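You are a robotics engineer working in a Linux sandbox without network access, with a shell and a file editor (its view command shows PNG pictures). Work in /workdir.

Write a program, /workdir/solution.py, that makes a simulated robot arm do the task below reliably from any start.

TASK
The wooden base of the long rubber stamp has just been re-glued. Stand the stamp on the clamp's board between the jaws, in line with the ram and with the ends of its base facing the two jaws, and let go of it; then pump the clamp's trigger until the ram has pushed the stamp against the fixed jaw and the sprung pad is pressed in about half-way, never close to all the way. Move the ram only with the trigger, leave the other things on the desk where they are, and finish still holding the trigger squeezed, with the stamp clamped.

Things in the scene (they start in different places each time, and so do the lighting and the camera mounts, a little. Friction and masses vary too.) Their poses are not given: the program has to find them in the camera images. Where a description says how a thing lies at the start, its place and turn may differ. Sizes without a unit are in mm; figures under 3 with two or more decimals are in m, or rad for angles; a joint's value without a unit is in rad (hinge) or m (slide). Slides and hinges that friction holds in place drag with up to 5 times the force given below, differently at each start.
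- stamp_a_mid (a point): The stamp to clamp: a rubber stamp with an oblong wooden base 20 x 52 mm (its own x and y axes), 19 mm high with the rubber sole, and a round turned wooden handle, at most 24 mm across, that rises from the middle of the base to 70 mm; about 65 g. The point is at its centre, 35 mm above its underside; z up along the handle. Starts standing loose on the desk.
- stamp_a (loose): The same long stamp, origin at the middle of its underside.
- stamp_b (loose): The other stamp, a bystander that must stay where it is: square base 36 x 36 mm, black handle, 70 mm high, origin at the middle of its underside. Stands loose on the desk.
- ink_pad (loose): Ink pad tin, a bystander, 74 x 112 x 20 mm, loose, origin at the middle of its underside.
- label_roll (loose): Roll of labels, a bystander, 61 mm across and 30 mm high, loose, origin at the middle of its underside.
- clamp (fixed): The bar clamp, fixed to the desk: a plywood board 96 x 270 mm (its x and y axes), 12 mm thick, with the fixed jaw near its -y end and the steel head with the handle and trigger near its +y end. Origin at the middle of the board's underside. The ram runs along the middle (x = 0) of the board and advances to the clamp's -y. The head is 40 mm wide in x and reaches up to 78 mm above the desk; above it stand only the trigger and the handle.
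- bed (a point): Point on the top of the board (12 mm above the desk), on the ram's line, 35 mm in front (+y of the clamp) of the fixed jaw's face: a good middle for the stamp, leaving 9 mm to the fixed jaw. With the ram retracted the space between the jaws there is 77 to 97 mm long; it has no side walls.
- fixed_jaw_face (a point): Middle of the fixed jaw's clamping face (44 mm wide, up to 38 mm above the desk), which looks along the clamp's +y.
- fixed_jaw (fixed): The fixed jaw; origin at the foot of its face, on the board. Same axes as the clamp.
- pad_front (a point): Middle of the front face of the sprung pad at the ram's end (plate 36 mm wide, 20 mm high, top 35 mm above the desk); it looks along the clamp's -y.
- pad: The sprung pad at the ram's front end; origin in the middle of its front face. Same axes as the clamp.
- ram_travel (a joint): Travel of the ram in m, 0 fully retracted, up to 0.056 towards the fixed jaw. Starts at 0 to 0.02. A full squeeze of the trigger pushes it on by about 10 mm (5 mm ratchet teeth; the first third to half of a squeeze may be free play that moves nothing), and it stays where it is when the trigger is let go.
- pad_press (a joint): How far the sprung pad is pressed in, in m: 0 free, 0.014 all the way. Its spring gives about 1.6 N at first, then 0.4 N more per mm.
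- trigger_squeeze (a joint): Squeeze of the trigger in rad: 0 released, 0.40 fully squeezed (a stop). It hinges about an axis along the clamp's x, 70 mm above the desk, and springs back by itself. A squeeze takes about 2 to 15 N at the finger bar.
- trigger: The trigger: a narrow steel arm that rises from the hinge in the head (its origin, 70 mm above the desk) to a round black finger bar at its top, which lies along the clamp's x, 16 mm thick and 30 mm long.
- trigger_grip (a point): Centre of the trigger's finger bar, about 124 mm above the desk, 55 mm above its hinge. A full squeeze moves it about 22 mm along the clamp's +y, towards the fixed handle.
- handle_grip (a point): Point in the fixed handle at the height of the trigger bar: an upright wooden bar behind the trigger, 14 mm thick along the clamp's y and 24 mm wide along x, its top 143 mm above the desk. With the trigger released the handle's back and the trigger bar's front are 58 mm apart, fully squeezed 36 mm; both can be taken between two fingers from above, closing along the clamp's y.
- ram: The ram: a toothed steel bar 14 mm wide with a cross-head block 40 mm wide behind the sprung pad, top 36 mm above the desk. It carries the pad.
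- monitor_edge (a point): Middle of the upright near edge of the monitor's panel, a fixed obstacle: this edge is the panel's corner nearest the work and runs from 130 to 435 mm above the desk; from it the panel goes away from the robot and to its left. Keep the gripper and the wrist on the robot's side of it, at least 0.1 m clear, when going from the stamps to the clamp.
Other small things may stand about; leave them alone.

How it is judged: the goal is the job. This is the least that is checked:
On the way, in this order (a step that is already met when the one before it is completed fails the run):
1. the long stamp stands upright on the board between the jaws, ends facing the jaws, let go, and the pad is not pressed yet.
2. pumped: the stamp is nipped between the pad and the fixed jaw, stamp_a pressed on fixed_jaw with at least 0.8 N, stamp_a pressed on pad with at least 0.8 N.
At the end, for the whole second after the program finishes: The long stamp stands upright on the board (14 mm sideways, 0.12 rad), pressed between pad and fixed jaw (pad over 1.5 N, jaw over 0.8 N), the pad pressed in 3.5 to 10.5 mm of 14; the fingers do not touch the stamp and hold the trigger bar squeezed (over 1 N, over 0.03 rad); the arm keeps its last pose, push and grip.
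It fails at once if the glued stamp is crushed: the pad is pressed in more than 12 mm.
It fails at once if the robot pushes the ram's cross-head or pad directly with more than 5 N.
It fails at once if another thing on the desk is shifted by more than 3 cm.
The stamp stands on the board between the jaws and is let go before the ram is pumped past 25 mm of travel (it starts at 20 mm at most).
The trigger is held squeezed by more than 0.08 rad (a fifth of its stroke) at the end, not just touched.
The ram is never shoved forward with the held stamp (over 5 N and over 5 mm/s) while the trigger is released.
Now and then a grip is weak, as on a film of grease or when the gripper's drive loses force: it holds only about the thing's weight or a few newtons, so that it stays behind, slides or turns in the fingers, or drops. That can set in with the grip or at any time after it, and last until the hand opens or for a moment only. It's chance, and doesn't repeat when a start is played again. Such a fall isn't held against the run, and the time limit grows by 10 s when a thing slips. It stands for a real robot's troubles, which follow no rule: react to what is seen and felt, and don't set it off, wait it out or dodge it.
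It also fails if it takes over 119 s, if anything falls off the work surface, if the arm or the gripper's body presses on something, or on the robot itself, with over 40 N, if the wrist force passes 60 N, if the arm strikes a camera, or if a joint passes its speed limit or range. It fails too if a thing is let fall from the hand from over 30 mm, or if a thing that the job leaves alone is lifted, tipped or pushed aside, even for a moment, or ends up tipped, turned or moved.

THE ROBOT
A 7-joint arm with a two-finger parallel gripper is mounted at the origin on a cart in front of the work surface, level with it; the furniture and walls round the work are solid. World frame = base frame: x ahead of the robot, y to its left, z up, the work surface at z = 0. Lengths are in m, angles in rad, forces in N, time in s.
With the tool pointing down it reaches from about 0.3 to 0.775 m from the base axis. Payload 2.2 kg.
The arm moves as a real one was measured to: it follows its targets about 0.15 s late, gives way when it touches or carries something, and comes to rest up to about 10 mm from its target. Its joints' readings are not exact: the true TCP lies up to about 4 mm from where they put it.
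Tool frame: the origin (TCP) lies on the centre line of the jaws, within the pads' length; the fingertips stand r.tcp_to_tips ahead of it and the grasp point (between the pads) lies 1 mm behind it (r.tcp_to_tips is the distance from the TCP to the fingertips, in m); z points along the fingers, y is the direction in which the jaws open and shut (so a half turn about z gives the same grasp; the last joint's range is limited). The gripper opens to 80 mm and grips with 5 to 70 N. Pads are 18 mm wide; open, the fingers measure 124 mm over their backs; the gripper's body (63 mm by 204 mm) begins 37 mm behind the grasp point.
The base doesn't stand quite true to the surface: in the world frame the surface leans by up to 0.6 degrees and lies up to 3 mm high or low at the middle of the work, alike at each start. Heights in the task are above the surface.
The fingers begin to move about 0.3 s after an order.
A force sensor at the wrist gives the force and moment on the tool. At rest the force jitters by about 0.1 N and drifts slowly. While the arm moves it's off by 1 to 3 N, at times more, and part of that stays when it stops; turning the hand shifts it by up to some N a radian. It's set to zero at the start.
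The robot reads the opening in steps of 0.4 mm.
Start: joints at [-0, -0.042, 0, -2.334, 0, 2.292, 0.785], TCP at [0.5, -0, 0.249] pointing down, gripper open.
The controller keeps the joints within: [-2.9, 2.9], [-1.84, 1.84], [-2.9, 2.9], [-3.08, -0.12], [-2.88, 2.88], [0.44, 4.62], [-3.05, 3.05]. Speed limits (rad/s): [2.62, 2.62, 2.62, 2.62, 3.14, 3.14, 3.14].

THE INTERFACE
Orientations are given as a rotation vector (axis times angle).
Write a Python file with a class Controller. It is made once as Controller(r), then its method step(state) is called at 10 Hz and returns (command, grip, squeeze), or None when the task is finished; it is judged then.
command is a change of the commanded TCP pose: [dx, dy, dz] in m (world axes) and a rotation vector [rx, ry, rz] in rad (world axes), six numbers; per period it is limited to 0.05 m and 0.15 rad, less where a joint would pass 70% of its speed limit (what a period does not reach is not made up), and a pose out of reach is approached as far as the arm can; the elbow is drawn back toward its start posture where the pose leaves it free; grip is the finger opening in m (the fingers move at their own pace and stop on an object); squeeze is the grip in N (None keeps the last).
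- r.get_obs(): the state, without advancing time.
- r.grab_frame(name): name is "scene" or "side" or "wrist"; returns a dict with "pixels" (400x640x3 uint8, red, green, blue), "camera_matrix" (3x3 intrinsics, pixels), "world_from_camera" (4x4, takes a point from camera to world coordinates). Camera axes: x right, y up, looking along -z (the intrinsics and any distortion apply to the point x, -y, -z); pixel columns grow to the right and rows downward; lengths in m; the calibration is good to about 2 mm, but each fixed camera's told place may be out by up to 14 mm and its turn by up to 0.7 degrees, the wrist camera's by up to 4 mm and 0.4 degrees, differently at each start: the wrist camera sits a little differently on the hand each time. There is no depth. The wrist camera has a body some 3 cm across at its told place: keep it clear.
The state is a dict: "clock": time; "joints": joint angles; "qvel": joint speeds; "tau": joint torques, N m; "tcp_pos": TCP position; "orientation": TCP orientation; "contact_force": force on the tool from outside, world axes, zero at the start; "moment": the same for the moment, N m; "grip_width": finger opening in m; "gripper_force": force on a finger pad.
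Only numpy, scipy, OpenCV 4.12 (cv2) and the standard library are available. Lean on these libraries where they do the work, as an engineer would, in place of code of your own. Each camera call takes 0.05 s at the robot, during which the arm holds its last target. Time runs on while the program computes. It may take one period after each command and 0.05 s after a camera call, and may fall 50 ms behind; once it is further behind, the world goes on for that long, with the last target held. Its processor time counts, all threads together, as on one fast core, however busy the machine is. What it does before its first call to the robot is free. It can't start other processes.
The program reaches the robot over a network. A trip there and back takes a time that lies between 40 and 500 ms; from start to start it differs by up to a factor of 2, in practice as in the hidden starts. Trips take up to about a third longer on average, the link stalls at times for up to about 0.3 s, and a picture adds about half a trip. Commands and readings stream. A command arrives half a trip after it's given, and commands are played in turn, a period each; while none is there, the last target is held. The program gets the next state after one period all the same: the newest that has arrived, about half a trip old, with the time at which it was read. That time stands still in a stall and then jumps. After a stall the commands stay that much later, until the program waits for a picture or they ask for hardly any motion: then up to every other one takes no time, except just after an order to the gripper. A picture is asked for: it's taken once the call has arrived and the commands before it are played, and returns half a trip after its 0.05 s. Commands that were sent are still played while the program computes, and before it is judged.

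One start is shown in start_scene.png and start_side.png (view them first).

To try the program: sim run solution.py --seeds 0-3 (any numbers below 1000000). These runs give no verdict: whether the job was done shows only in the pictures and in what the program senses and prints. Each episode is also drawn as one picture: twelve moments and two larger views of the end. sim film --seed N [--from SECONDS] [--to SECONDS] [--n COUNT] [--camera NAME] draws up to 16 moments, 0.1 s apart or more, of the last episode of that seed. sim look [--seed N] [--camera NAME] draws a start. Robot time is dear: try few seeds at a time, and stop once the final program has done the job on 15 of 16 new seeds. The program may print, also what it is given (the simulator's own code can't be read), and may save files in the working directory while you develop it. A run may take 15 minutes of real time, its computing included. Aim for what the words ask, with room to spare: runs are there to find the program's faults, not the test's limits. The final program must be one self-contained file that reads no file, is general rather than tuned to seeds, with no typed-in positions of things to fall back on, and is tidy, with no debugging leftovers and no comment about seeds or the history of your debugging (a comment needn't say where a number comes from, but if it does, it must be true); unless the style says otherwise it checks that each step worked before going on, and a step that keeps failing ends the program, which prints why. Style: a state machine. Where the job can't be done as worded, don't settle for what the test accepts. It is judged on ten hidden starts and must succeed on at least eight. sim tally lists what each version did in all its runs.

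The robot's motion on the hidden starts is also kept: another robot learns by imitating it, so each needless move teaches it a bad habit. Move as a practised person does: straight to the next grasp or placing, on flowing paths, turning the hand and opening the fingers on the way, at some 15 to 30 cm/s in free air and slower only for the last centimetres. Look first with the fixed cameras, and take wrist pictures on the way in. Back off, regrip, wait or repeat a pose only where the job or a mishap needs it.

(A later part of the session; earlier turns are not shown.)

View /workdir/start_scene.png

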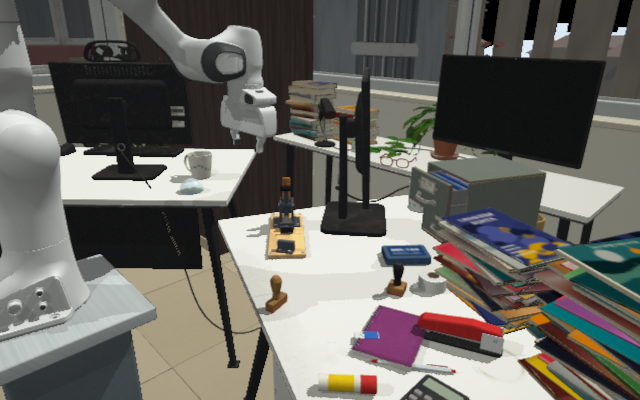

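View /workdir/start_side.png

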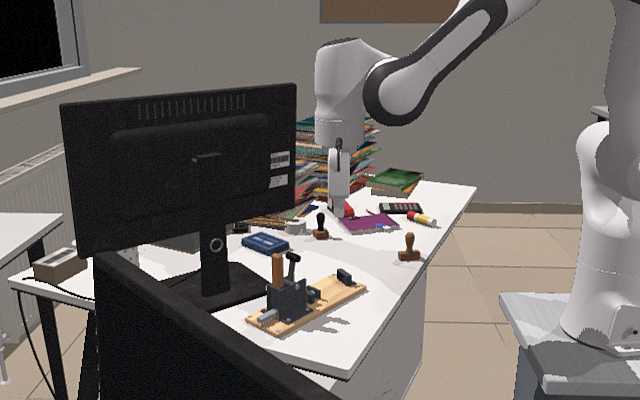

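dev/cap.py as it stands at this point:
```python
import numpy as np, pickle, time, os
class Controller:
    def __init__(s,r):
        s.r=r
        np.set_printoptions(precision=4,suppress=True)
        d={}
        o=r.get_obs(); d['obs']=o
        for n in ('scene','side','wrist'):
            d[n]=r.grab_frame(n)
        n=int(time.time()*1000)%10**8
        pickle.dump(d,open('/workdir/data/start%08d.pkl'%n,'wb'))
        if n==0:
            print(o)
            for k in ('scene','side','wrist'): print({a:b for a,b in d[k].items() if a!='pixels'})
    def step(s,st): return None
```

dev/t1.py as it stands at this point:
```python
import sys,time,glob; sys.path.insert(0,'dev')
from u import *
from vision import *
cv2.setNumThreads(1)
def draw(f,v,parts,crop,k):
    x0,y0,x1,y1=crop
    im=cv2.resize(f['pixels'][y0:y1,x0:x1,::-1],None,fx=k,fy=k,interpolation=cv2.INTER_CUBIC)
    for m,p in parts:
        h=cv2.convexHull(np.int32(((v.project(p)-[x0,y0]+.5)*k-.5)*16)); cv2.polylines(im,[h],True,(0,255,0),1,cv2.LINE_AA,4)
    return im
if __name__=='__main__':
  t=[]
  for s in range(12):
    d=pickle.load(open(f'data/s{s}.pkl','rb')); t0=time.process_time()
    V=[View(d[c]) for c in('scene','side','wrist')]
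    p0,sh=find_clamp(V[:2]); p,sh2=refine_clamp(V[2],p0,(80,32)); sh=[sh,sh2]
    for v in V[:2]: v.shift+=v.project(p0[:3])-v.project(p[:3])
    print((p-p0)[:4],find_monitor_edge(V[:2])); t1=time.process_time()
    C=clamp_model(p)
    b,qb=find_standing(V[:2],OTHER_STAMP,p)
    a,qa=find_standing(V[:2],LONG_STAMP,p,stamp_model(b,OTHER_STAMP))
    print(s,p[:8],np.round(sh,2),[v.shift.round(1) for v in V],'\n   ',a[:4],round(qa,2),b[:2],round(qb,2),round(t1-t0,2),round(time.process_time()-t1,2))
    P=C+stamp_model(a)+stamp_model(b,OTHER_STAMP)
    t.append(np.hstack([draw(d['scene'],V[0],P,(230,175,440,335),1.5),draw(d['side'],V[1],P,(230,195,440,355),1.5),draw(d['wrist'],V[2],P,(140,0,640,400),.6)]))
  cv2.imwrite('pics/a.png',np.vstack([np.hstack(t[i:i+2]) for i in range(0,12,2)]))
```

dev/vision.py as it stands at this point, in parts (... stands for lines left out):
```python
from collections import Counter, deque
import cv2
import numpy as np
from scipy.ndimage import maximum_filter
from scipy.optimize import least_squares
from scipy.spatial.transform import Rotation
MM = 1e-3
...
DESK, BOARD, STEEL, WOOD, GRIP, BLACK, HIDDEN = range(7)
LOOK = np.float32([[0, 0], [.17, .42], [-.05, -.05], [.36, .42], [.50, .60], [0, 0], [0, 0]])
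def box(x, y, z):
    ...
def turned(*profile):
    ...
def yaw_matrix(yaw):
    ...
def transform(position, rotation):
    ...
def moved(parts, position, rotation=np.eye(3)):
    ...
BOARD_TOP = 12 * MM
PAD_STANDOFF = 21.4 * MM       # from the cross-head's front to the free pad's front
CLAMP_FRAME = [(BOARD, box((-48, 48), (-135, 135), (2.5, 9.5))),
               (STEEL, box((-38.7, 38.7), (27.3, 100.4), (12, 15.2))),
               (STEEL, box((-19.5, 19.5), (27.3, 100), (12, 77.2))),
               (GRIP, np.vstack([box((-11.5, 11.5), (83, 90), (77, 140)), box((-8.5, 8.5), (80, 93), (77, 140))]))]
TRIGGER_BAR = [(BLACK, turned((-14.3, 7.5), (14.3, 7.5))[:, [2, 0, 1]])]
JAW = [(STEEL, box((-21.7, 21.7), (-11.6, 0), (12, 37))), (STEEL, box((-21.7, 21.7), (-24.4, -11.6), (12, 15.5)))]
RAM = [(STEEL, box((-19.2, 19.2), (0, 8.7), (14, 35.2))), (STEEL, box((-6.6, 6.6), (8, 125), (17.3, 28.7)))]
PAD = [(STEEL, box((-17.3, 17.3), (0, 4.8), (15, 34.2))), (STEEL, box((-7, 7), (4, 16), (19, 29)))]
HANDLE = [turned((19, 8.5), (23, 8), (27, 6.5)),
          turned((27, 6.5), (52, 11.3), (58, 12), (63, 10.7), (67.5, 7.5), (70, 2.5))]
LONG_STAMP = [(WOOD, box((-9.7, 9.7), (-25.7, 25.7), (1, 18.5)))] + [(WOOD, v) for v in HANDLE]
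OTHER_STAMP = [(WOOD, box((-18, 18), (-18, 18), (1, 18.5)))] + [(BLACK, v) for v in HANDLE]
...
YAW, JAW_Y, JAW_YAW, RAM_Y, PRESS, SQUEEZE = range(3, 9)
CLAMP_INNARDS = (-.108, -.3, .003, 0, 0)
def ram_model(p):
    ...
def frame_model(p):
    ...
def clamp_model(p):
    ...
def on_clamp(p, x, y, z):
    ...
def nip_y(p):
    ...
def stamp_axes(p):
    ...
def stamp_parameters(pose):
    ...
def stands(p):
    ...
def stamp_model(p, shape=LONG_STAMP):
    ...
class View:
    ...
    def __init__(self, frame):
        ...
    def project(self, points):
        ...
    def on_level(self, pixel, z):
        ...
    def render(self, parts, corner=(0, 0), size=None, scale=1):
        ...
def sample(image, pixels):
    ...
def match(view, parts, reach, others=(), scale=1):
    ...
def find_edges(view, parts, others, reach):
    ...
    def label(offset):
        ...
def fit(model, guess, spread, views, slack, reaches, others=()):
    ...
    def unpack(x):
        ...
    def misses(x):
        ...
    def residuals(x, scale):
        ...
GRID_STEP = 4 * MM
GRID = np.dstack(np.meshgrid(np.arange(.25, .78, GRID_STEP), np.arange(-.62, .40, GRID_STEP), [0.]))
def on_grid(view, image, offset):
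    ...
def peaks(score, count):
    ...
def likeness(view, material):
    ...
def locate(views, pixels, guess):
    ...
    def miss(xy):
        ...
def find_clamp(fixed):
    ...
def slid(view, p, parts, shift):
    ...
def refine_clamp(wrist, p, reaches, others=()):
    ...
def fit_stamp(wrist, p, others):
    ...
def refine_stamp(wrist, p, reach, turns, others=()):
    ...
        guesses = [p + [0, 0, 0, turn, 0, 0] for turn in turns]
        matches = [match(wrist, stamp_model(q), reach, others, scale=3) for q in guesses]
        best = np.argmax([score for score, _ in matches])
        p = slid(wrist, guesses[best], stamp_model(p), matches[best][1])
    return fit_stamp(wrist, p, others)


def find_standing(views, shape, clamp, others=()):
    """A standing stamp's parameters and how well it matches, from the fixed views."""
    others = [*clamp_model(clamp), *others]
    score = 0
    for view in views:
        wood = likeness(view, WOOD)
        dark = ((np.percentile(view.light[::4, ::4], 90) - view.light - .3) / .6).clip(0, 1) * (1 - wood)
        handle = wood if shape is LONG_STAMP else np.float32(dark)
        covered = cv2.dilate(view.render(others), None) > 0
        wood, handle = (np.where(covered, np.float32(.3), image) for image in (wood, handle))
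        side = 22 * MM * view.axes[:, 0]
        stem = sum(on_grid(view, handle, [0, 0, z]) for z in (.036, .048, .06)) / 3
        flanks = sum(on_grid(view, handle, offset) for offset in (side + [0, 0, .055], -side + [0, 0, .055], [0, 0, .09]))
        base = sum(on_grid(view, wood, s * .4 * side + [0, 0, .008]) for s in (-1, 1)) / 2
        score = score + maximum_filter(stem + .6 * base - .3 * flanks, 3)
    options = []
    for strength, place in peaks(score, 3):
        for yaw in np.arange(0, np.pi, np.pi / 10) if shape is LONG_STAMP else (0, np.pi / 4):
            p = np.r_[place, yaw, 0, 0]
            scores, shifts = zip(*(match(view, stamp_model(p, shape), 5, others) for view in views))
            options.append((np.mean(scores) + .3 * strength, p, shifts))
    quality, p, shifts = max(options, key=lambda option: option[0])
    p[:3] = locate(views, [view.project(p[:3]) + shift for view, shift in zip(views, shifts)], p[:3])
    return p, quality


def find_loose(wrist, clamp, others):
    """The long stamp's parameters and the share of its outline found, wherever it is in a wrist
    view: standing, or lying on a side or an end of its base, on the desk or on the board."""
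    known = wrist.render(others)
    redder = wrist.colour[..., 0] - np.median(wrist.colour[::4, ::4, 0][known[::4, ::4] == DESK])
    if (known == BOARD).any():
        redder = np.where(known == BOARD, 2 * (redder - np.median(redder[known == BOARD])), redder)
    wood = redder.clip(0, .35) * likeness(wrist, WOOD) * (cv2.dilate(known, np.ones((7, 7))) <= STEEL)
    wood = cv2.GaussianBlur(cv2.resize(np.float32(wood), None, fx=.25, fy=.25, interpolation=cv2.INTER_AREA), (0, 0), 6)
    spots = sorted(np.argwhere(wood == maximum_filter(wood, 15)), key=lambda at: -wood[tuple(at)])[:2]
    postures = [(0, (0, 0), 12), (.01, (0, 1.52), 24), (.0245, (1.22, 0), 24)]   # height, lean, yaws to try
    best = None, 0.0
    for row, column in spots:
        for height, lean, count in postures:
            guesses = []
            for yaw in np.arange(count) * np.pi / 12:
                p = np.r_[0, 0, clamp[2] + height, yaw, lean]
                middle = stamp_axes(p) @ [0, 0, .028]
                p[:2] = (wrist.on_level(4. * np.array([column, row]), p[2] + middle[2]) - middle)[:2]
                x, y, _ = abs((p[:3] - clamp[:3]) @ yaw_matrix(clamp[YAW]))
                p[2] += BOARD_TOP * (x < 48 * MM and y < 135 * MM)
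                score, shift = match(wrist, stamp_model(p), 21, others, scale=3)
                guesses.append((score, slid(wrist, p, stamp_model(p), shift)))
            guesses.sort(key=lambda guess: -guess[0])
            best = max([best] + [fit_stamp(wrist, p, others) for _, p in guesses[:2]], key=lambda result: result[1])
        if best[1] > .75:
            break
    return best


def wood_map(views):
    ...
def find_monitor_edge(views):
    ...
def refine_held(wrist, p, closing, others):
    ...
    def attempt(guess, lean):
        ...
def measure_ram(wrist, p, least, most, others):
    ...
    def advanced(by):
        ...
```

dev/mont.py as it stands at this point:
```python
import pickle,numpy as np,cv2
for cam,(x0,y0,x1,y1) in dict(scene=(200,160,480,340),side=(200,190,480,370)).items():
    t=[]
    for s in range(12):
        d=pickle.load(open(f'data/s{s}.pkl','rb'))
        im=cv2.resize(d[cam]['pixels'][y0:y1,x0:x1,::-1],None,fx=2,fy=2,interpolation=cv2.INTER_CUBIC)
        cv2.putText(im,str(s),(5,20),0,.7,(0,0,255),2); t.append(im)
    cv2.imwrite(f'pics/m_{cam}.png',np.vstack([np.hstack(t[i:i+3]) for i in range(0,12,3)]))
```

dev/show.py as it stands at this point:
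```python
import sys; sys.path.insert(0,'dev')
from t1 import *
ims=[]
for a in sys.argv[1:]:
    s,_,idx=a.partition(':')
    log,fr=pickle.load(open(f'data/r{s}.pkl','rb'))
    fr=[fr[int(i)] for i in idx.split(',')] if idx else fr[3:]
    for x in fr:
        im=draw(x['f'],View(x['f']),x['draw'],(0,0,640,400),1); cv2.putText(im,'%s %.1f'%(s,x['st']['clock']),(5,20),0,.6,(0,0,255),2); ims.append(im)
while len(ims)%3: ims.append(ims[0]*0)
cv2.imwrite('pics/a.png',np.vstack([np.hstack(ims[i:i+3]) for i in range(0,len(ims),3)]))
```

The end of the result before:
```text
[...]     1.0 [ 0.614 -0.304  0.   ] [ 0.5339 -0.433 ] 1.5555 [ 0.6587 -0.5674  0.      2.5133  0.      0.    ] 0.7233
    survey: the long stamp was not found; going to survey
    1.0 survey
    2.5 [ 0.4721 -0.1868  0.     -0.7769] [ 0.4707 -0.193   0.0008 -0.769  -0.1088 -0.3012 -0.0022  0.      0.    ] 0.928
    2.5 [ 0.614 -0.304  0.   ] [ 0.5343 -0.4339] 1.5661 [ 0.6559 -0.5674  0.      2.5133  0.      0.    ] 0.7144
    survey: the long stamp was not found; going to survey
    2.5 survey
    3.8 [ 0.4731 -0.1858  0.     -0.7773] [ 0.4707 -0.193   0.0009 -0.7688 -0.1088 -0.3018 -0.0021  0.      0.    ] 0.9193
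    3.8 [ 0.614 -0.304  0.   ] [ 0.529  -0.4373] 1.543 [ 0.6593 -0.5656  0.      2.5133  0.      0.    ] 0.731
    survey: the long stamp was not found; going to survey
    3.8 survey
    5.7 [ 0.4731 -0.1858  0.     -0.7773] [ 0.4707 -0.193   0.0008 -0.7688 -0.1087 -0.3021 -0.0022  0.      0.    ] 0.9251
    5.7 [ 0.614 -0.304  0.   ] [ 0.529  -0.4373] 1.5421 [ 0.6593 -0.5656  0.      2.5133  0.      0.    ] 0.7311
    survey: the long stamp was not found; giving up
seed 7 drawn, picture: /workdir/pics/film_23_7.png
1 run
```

```bash
cd /workdir; for s in $(seq 12 39); do sim run dev/cap.py --seeds $s >/dev/null; mv data/start*.pkl data/s$s.pkl; done
python3 - <<'E'
def rep(s,a,b):
    assert s.count(a)==1,(a,s.count(a)); return s.replace(a,b)
s=open('dev/vision.py').read()
a=s.index('def find_standing'); b=s.index('def find_loose')
s=s[:a]+'''def new_wood(view, others):
    """0 to 1 per pixel: how much it looks like a stamp's wood, where the known parts do not."""
    known = view.render(others)
    red, wood = view.colour[..., 0], likeness(view, WOOD)
    board = known == BOARD
    if board.any():
        wood = np.where(cv2.dilate(np.uint8(board), None), wood * ((red - np.median(red[board]) - .03) / .08).clip(0, 1), wood)
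    return np.where(cv2.dilate(known, None, iterations=2) > STEEL, np.float32(.2), wood)


def find_standing(views, shape, others):
    """A standing stamp's parameters and how well it matches, from the fixed views."""
    score = 0
    for view in views:
        handle = wood = new_wood(view, others)
        if shape is OTHER_STAMP:
            dark = ((np.percentile(view.light[::4, ::4], 90) - view.light - .3) / .6).clip(0, 1) * (1 - wood)
            handle = np.float32(np.where(view.render(others), .2, dark))
        side = 22 * MM * view.axes[:, 0]
        stem = sum(on_grid(view, handle, [0, 0, z]) for z in (.036, .048, .06)) / 3
        flanks = sum(on_grid(view, handle, offset) for offset in (side + [0, 0, .055], [0, 0, .055] - side, [0, 0, .09]))
        base = sum(on_grid(view, wood, s * .4 * side + [0, 0, .008]) for s in (-1, 1)) / 2
        score = score + maximum_filter(stem + .6 * base - .3 * flanks, 3)

    def rated(strength, place, yaw):
        p = np.r_[place, yaw, 0, 0]
        scores, shifts = zip(*(match(view, stamp_model(p, shape), 5, others) for view in views))
        return np.mean(scores) + .3 * strength, strength, p, shifts

    options = sorted((rated(*peak, yaw) for peak in peaks(score, 6) for yaw in (0, np.pi / 2)), key=lambda o: -o[0])
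    self_debug = [round(float(o[0]), 2) for o in options if np.linalg.norm(o[2][:2] - options[0][2][:2]) > .04][:1]
    _, strength, p, _ = options[0]
    yaws = np.arange(0, np.pi, np.pi / 12) if shape is LONG_STAMP else (0, np.pi / 4)
    quality, _, p, shifts = max((rated(strength, p[:3], yaw) for yaw in yaws), key=lambda o: o[0])
    p[:3] = locate(views, [view.project(p[:3]) + shift for view, shift in zip(views, shifts)], p[:3])
    DBG.append(self_debug)
    return p, quality
DBG = []


'''+s[b:]
a=s.index('    known = wrist.render(others)'); b=s.index('    spots = sorted')
s=s[:a]+'''    wood = cv2.GaussianBlur(new_wood(wrist, others)[::4, ::4], (0, 0), 6)
'''+s[b:]
open('dev/vision.py','w').write(s)
E
cat > dev/t3.py <<'E'
import sys; sys.path.insert(0,'dev')
from t1 import *
t=[]
for s in range(40):
    d=pickle.load(open(f'data/s{s}.pkl','rb')); t0=time.process_time()
    V=[View(d[c]) for c in('scene','side','wrist')]
    p0,sh=find_clamp(V[:2]); p,sh2=refine_clamp(V[2],p0,(80,32))
    if sh2>.6:
        for v in V[:2]: v.shift+=v.project(p0[:3])-v.project(p[:3])
    else: p=p0
    t1=time.process_time(); C=clamp_model(p); m=find_monitor_edge(V[:2])
    a,qa=find_standing(V[:2],LONG_STAMP,C)
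    b,qb=find_standing(V[:2],OTHER_STAMP,C+stamp_model(a))
    print(s,p[:4].round(3),(p-p0)[:2].round(3),'%.2f %.2f'%(sh,sh2),m[:2],a[[0,1,3]].round(3),round(qa,2),DBG[-2],b[:2].round(3),round(qb,2),DBG[-1],round(t1-t0,2),round(time.process_time()-t1,2))
    P=C[:1]+stamp_model(a)+stamp_model(b,OTHER_STAMP)
    im=np.hstack([draw(d['scene'],V[0],P,(235,205,460,345),1),draw(d['side'],V[1],P,(240,190,440,330),1)]); cv2.putText(im,str(s),(3,15),0,.5,(0,0,255),2); t.append(im)
cv2.imwrite('pics/a.png',cv2.resize(np.vstack([np.hstack(t[i:i+4]) for i in range(0,40,4)]),None,fx=1.15,fy=1.15))
E
OPENBLAS_NUM_THREADS=1 python3 dev/t3.py
```

View /workdir/pics/a.png

```text
0 [ 0.48  -0.249 -0.001 -0.889] [-0.005 -0.015] 0.96 0.90 [ 0.614 -0.312] [ 0.541 -0.397  2.88 ] 1.45 [] [ 0.479 -0.383] 1.43 [0.64] 0.77 0.73
1 [ 0.536 -0.035  0.002 -0.374] [0.    0.006] 0.95 0.94 [ 0.61  -0.304] [ 0.524 -0.373  0.524] 1.66 [0.92] [ 0.559 -0.492] 1.55 [0.65] 0.69 0.73
2 [ 0.496 -0.13   0.    -0.85 ] [-0.01  -0.027] 0.85 0.91 [ 0.61  -0.308] [ 0.453 -0.357  0.785] 1.48 [] [ 0.399 -0.42 ] 1.21 [0.66] 0.7 0.67
3 [ 0.531 -0.078  0.002 -0.578] [0.004 0.005] 0.96 0.94 [ 0.61 -0.3 ] [ 0.475 -0.382  1.571] 1.63 [] [ 0.386 -0.371] 1.49 [] 0.63 0.85
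4 [ 0.576 -0.07  -0.002 -0.852] [ 0.003 -0.014] 0.92 0.95 [ 0.614 -0.3  ] [ 0.466 -0.265  0.524] 1.58 [0.72] [ 0.513 -0.392] 1.53 [0.62] 0.66 0.53
5 [ 0.526 -0.115 -0.001 -0.745] [ 0.004 -0.005] 0.93 0.90 [ 0.614 -0.3  ] [ 0.524 -0.425  0.524] 1.73 [0.69] [ 0.638 -0.536] 1.01 [0.74] 0.76 0.88
6 [ 0.476 -0.195  0.002 -0.69 ] [ 0.001 -0.014] 0.97 0.90 [ 0.606 -0.3  ] [ 0.437 -0.442  2.094] 1.43 [] [ 0.522 -0.4  ] 1.55 [0.78] 0.89 0.7
7 [ 0.471 -0.193  0.001 -0.769] [-0.001 -0.006] 0.90 0.93 [ 0.614 -0.304] [ 0.351 -0.346  0.785] 1.35 [0.69] [ 0.534 -0.434] 1.54 [] 0.9 0.91
8 [ 0.467 -0.101  0.001 -0.466] [0.003 0.021] 0.91 0.92 [ 0.606 -0.296] [ 0.394 -0.402  0.785] 1.44 [0.71] [ 0.511 -0.433] 1.39 [0.69] 0.66 0.7
9 [ 0.46  -0.184  0.001 -0.466] [-0.007 -0.036] 0.86 0.83 [ 0.614 -0.304] [ 0.501 -0.408  2.356] 1.35 [0.76] [ 0.435 -0.381] 1.32 [0.63] 0.68 0.86
10 [ 0.466 -0.183 -0.002 -0.814] [-0.01  -0.018] 0.96 0.88 [ 0.61 -0.3 ] [ 0.465 -0.347  0.785] 1.32 [0.75] [ 0.41  -0.398] 1.18 [0.56] 0.87 0.87
11 [ 0.56  -0.095 -0.    -0.882] [-0.012 -0.005] 0.93 0.93 [ 0.606 -0.304] [ 0.429 -0.345  0.   ] 1.6 [] [ 0.426 -0.431] 1.28 [] 0.9 0.7
12 [ 0.52  -0.124  0.002 -0.803] [-0.002  0.002] 0.92 0.92 [ 0.614 -0.3  ] [ 0.589 -0.409  1.309] 1.74 [0.67] [ 0.476 -0.382] 1.41 [] 0.54 0.5
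13 [ 0.494 -0.171  0.002 -0.754] [ 0.005 -0.002] 0.98 0.86 [ 0.614 -0.304] [ 0.533 -0.386  0.   ] 1.48 [0.77] [ 0.459 -0.42 ] 1.29 [0.66] 0.57 0.73
14 [ 0.469 -0.11   0.001 -0.424] [-0.009 -0.019] 0.90 0.92 [ 0.61  -0.304] [ 0.588 -0.351  2.618] 1.69 [0.82] [ 0.446 -0.335] 1.5 [0.63] 0.6 0.54
15 [ 0.545 -0.082  0.002 -0.875] [0.002 0.002] 0.96 0.95 [ 0.614 -0.3  ] [ 0.515 -0.349  2.094] 1.78 [] [ 0.427 -0.355] 1.52 [] 0.79 0.75
16 [ 0.477 -0.25   0.001 -0.707] [-0.007 -0.001] 0.97 0.86 [ 0.61  -0.308] [ 0.58  -0.391  1.571] 1.79 [] [ 0.484 -0.404] 1.4 [0.69] 0.82 0.83
17 [ 0.521 -0.124  0.002 -0.699] [0.008 0.002] 0.95 0.92 [ 0.614 -0.304] [ 0.503 -0.317  0.   ] 1.77 [] [ 0.386 -0.356] 1.57 [] 0.65 0.85
18 [ 0.536 -0.105  0.003 -0.856] [-0.007 -0.008] 0.93 0.95 [ 0.61  -0.304] [ 0.386 -0.302  0.   ] 1.73 [0.59] [ 0.55  -0.426] 1.61 [0.78] 0.9 0.89
19 [ 0.519 -0.118  0.    -0.871] [-0.006 -0.016] 0.91 0.93 [ 0.614 -0.304] [ 0.518 -0.366  0.785] 1.77 [] [ 0.524 -0.434] 1.46 [0.66] 0.92 0.66
20 [ 0.524 -0.092  0.002 -0.611] [-0.012  0.002] 0.98 0.92 [ 0.61 -0.3 ] [ 0.341 -0.412  1.309] 1.66 [] [ 0.53  -0.494] 1.6 [0.68] 0.55 0.54
21 [ 0.469 -0.249  0.    -0.849] [ 0.005 -0.017] 0.93 0.91 [ 0.618 -0.308] [ 0.527 -0.422  0.   ] 1.38 [0.69] [ 0.446 -0.425] 1.32 [] 0.54 0.51
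22 [ 0.549 -0.072  0.    -0.535] [ 0.006 -0.003] 0.94 0.94 [ 0.61 -0.3 ] [ 0.534 -0.48   0.524] 1.46 [0.6] [ 0.432 -0.369] 1.36 [0.66] 0.55 0.49
23 [ 0.57  -0.06   0.004 -0.837] [-0.004 -0.007] 0.95 0.94 [ 0.614 -0.304] [ 0.511 -0.284  0.262] 1.79 [] [ 0.513 -0.415] 1.61 [1.12] 0.64 0.65
24 [ 0.457 -0.181 -0.002 -0.617] [ 0.007 -0.002] 0.94 0.87 [ 0.614 -0.296] [ 0.542 -0.351  2.356] 1.66 [0.74] [ 0.489 -0.414] 1.07 [0.72] 0.69 0.66
25 [ 0.538 -0.074  0.001 -0.694] [0.004 0.008] 0.95 0.94 [ 0.606 -0.308] [ 0.449 -0.41   0.785] 1.54 [0.71] [ 0.394 -0.353] 1.57 [0.66] 0.56 0.63
26 [ 0.495 -0.207  0.    -0.51 ] [-0.    -0.014] 0.82 0.92 [ 0.606 -0.3  ] [ 0.546 -0.412  2.88 ] 1.66 [0.82] [ 0.378 -0.36 ] 1.32 [0.77] 0.63 0.5
27 [ 0.494 -0.118 -0.001 -0.718] [ 0.012 -0.007] 0.94 0.90 [ 0.614 -0.296] [ 0.428 -0.427  0.   ] 1.58 [0.91] [ 0.538 -0.447] 1.68 [] 0.55 0.52
28 [ 0.564 -0.094 -0.001 -0.882] [ 0.008 -0.01 ] 0.95 0.96 [ 0.614 -0.3  ] [ 0.607 -0.32   1.309] 1.6 [] [ 0.442 -0.351] 1.48 [0.68] 0.69 0.65
29 [ 0.495 -0.102  0.002 -0.747] [-0.008 -0.008] 0.95 0.95 [ 0.61  -0.312] [ 0.391 -0.363  2.094] 1.53 [0.96] [ 0.533 -0.451] 1.62 [0.62] 0.63 0.56
30 [ 0.525 -0.157 -0.001 -0.573] [-0.012  0.002] 0.91 0.85 [ 0.61  -0.296] [ 0.431 -0.334  1.833] 1.67 [] [ 0.408 -0.4  ] 1.49 [0.67] 0.74 0.88
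31 [ 0.508 -0.283  0.    -0.64 ] [ 0.008 -0.007] 0.94 0.93 [ 0.614 -0.308] [ 0.577 -0.412  1.047] 1.25 [] [ 0.364 -0.433] 1.28 [0.66] 0.78 0.54
32 [ 0.551 -0.057  0.002 -0.726] [-0.002 -0.011] 0.88 0.96 [ 0.61  -0.308] [ 0.391 -0.37   0.262] 1.47 [0.71] [ 0.56  -0.484] 1.61 [0.65] 0.66 0.78
33 [ 0.511 -0.085 -0.    -0.764] [ 0.005 -0.002] 0.96 0.91 [ 0.614 -0.304] [ 0.511 -0.322  1.309] 1.49 [0.61] [ 0.496 -0.429] 1.31 [0.6] 0.79 0.7
34 [ 0.475 -0.161  0.001 -0.536] [ 0.008 -0.002] 0.95 0.89 [ 0.61  -0.308] [ 0.546 -0.46   0.785] 1.48 [0.67] [ 0.483 -0.41 ] 1.28 [0.72] 0.66 0.82
35 [ 0.494 -0.053 -0.002 -0.373] [-0.002 -0.001] 0.87 0.95 [ 0.61 -0.3 ] [ 0.419 -0.444  0.   ] 1.51 [] [ 0.44  -0.359] 1.51 [] 0.89 0.9
36 [ 0.491 -0.134 -0.001 -0.675] [0.005 0.002] 0.95 0.86 [ 0.614 -0.308] [ 0.411 -0.321  2.094] 1.68 [0.96] [ 0.563 -0.474] 1.61 [] 0.91 0.87
37 [ 0.496 -0.157  0.     2.627] [0. 0.] 0.19 0.35 [ 0.614 -0.312] [ 0.602 -0.193  0.   ] 0.87 [] [ 0.385 -0.395] 1.21 [0.81] 0.9 0.78
38 [ 0.428 -0.224  0.001 -0.551] [0.005 0.006] 0.93 0.88 [ 0.61 -0.3 ] [ 0.329 -0.386  2.88 ] 1.74 [0.69] [ 0.562 -0.468] 1.57 [0.78] 0.87 0.89
39 [ 0.513 -0.054  0.001 -0.728] [-0.009  0.007] 0.96 0.94 [ 0.614 -0.304] [ 0.451 -0.359  0.524] 1.16 [0.67] [ 0.38  -0.414] 1.22 [0.86] 0.88 0.88
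```

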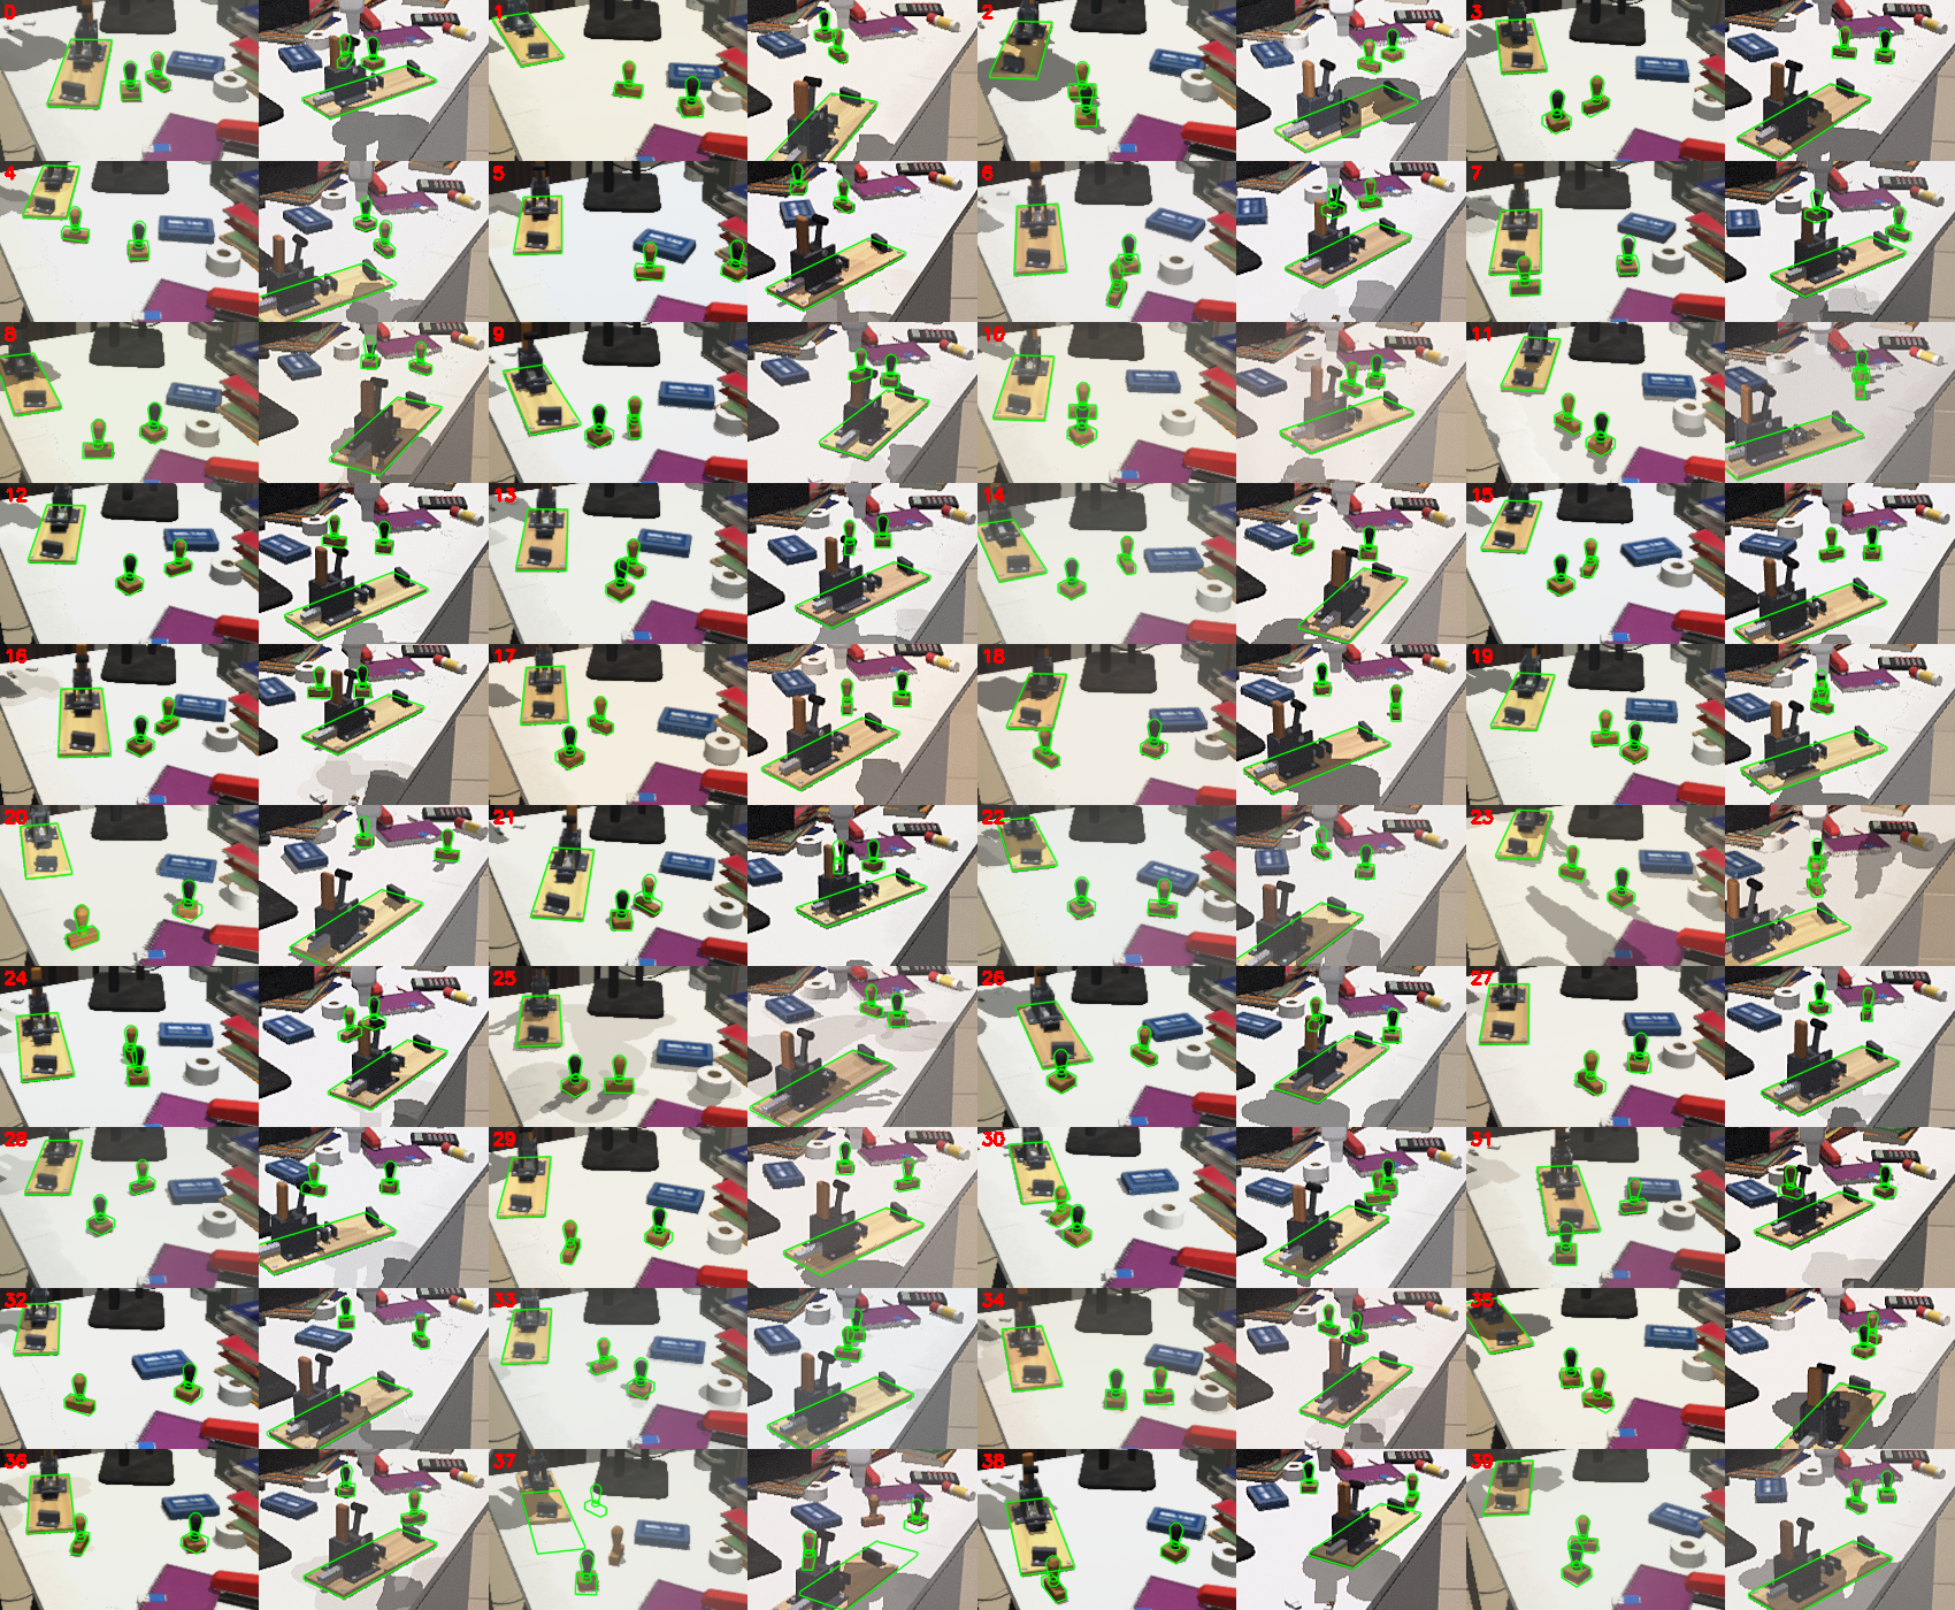

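```bash
cd /workdir; cat > dev/t4.py <<'E'
import sys; sys.path.insert(0,'dev')
from t1 import *
t=[]
for s in (28,37):
    d=pickle.load(open(f'data/s{s}.pkl','rb'))
    V=[View(d[c]) for c in('scene','side','wrist')]
    row=[d[c]['pixels'][...,::-1].copy() for c in('scene','side')]
    if s==28:
        p0,sh=find_clamp(V[:2]); p,sh2=refine_clamp(V[2],p0,(80,32))
        for v in V[:2]: v.shift+=v.project(p0[:3])-v.project(p[:3])
        m=find_monitor_edge(V[:2])
        for v,im in zip(V,row):
            for z in(0,.13,.28,.435): cv2.circle(im,tuple(np.int32(v.project(m+[0,0,z]))),2,(0,0,255),-1)
            for z in(.13,.435):
              for a in (.6,.785): cv2.circle(im,tuple(np.int32(v.project(m+[.5*np.cos(a),.5*np.sin(a),z]))),2,(0,255,255*(a>.7)),-1)
    row.append(cv2.cvtColor(np.uint8(255*np.hstack([likeness(v,BOARD)[:,160:480] for v in V[:2]])),cv2.COLOR_GRAY2BGR))
    t.append(np.hstack(row))
cv2.imwrite('pics/a.png',np.vstack(t))
E
python3 dev/t4.py
```

View /workdir/pics/a.png

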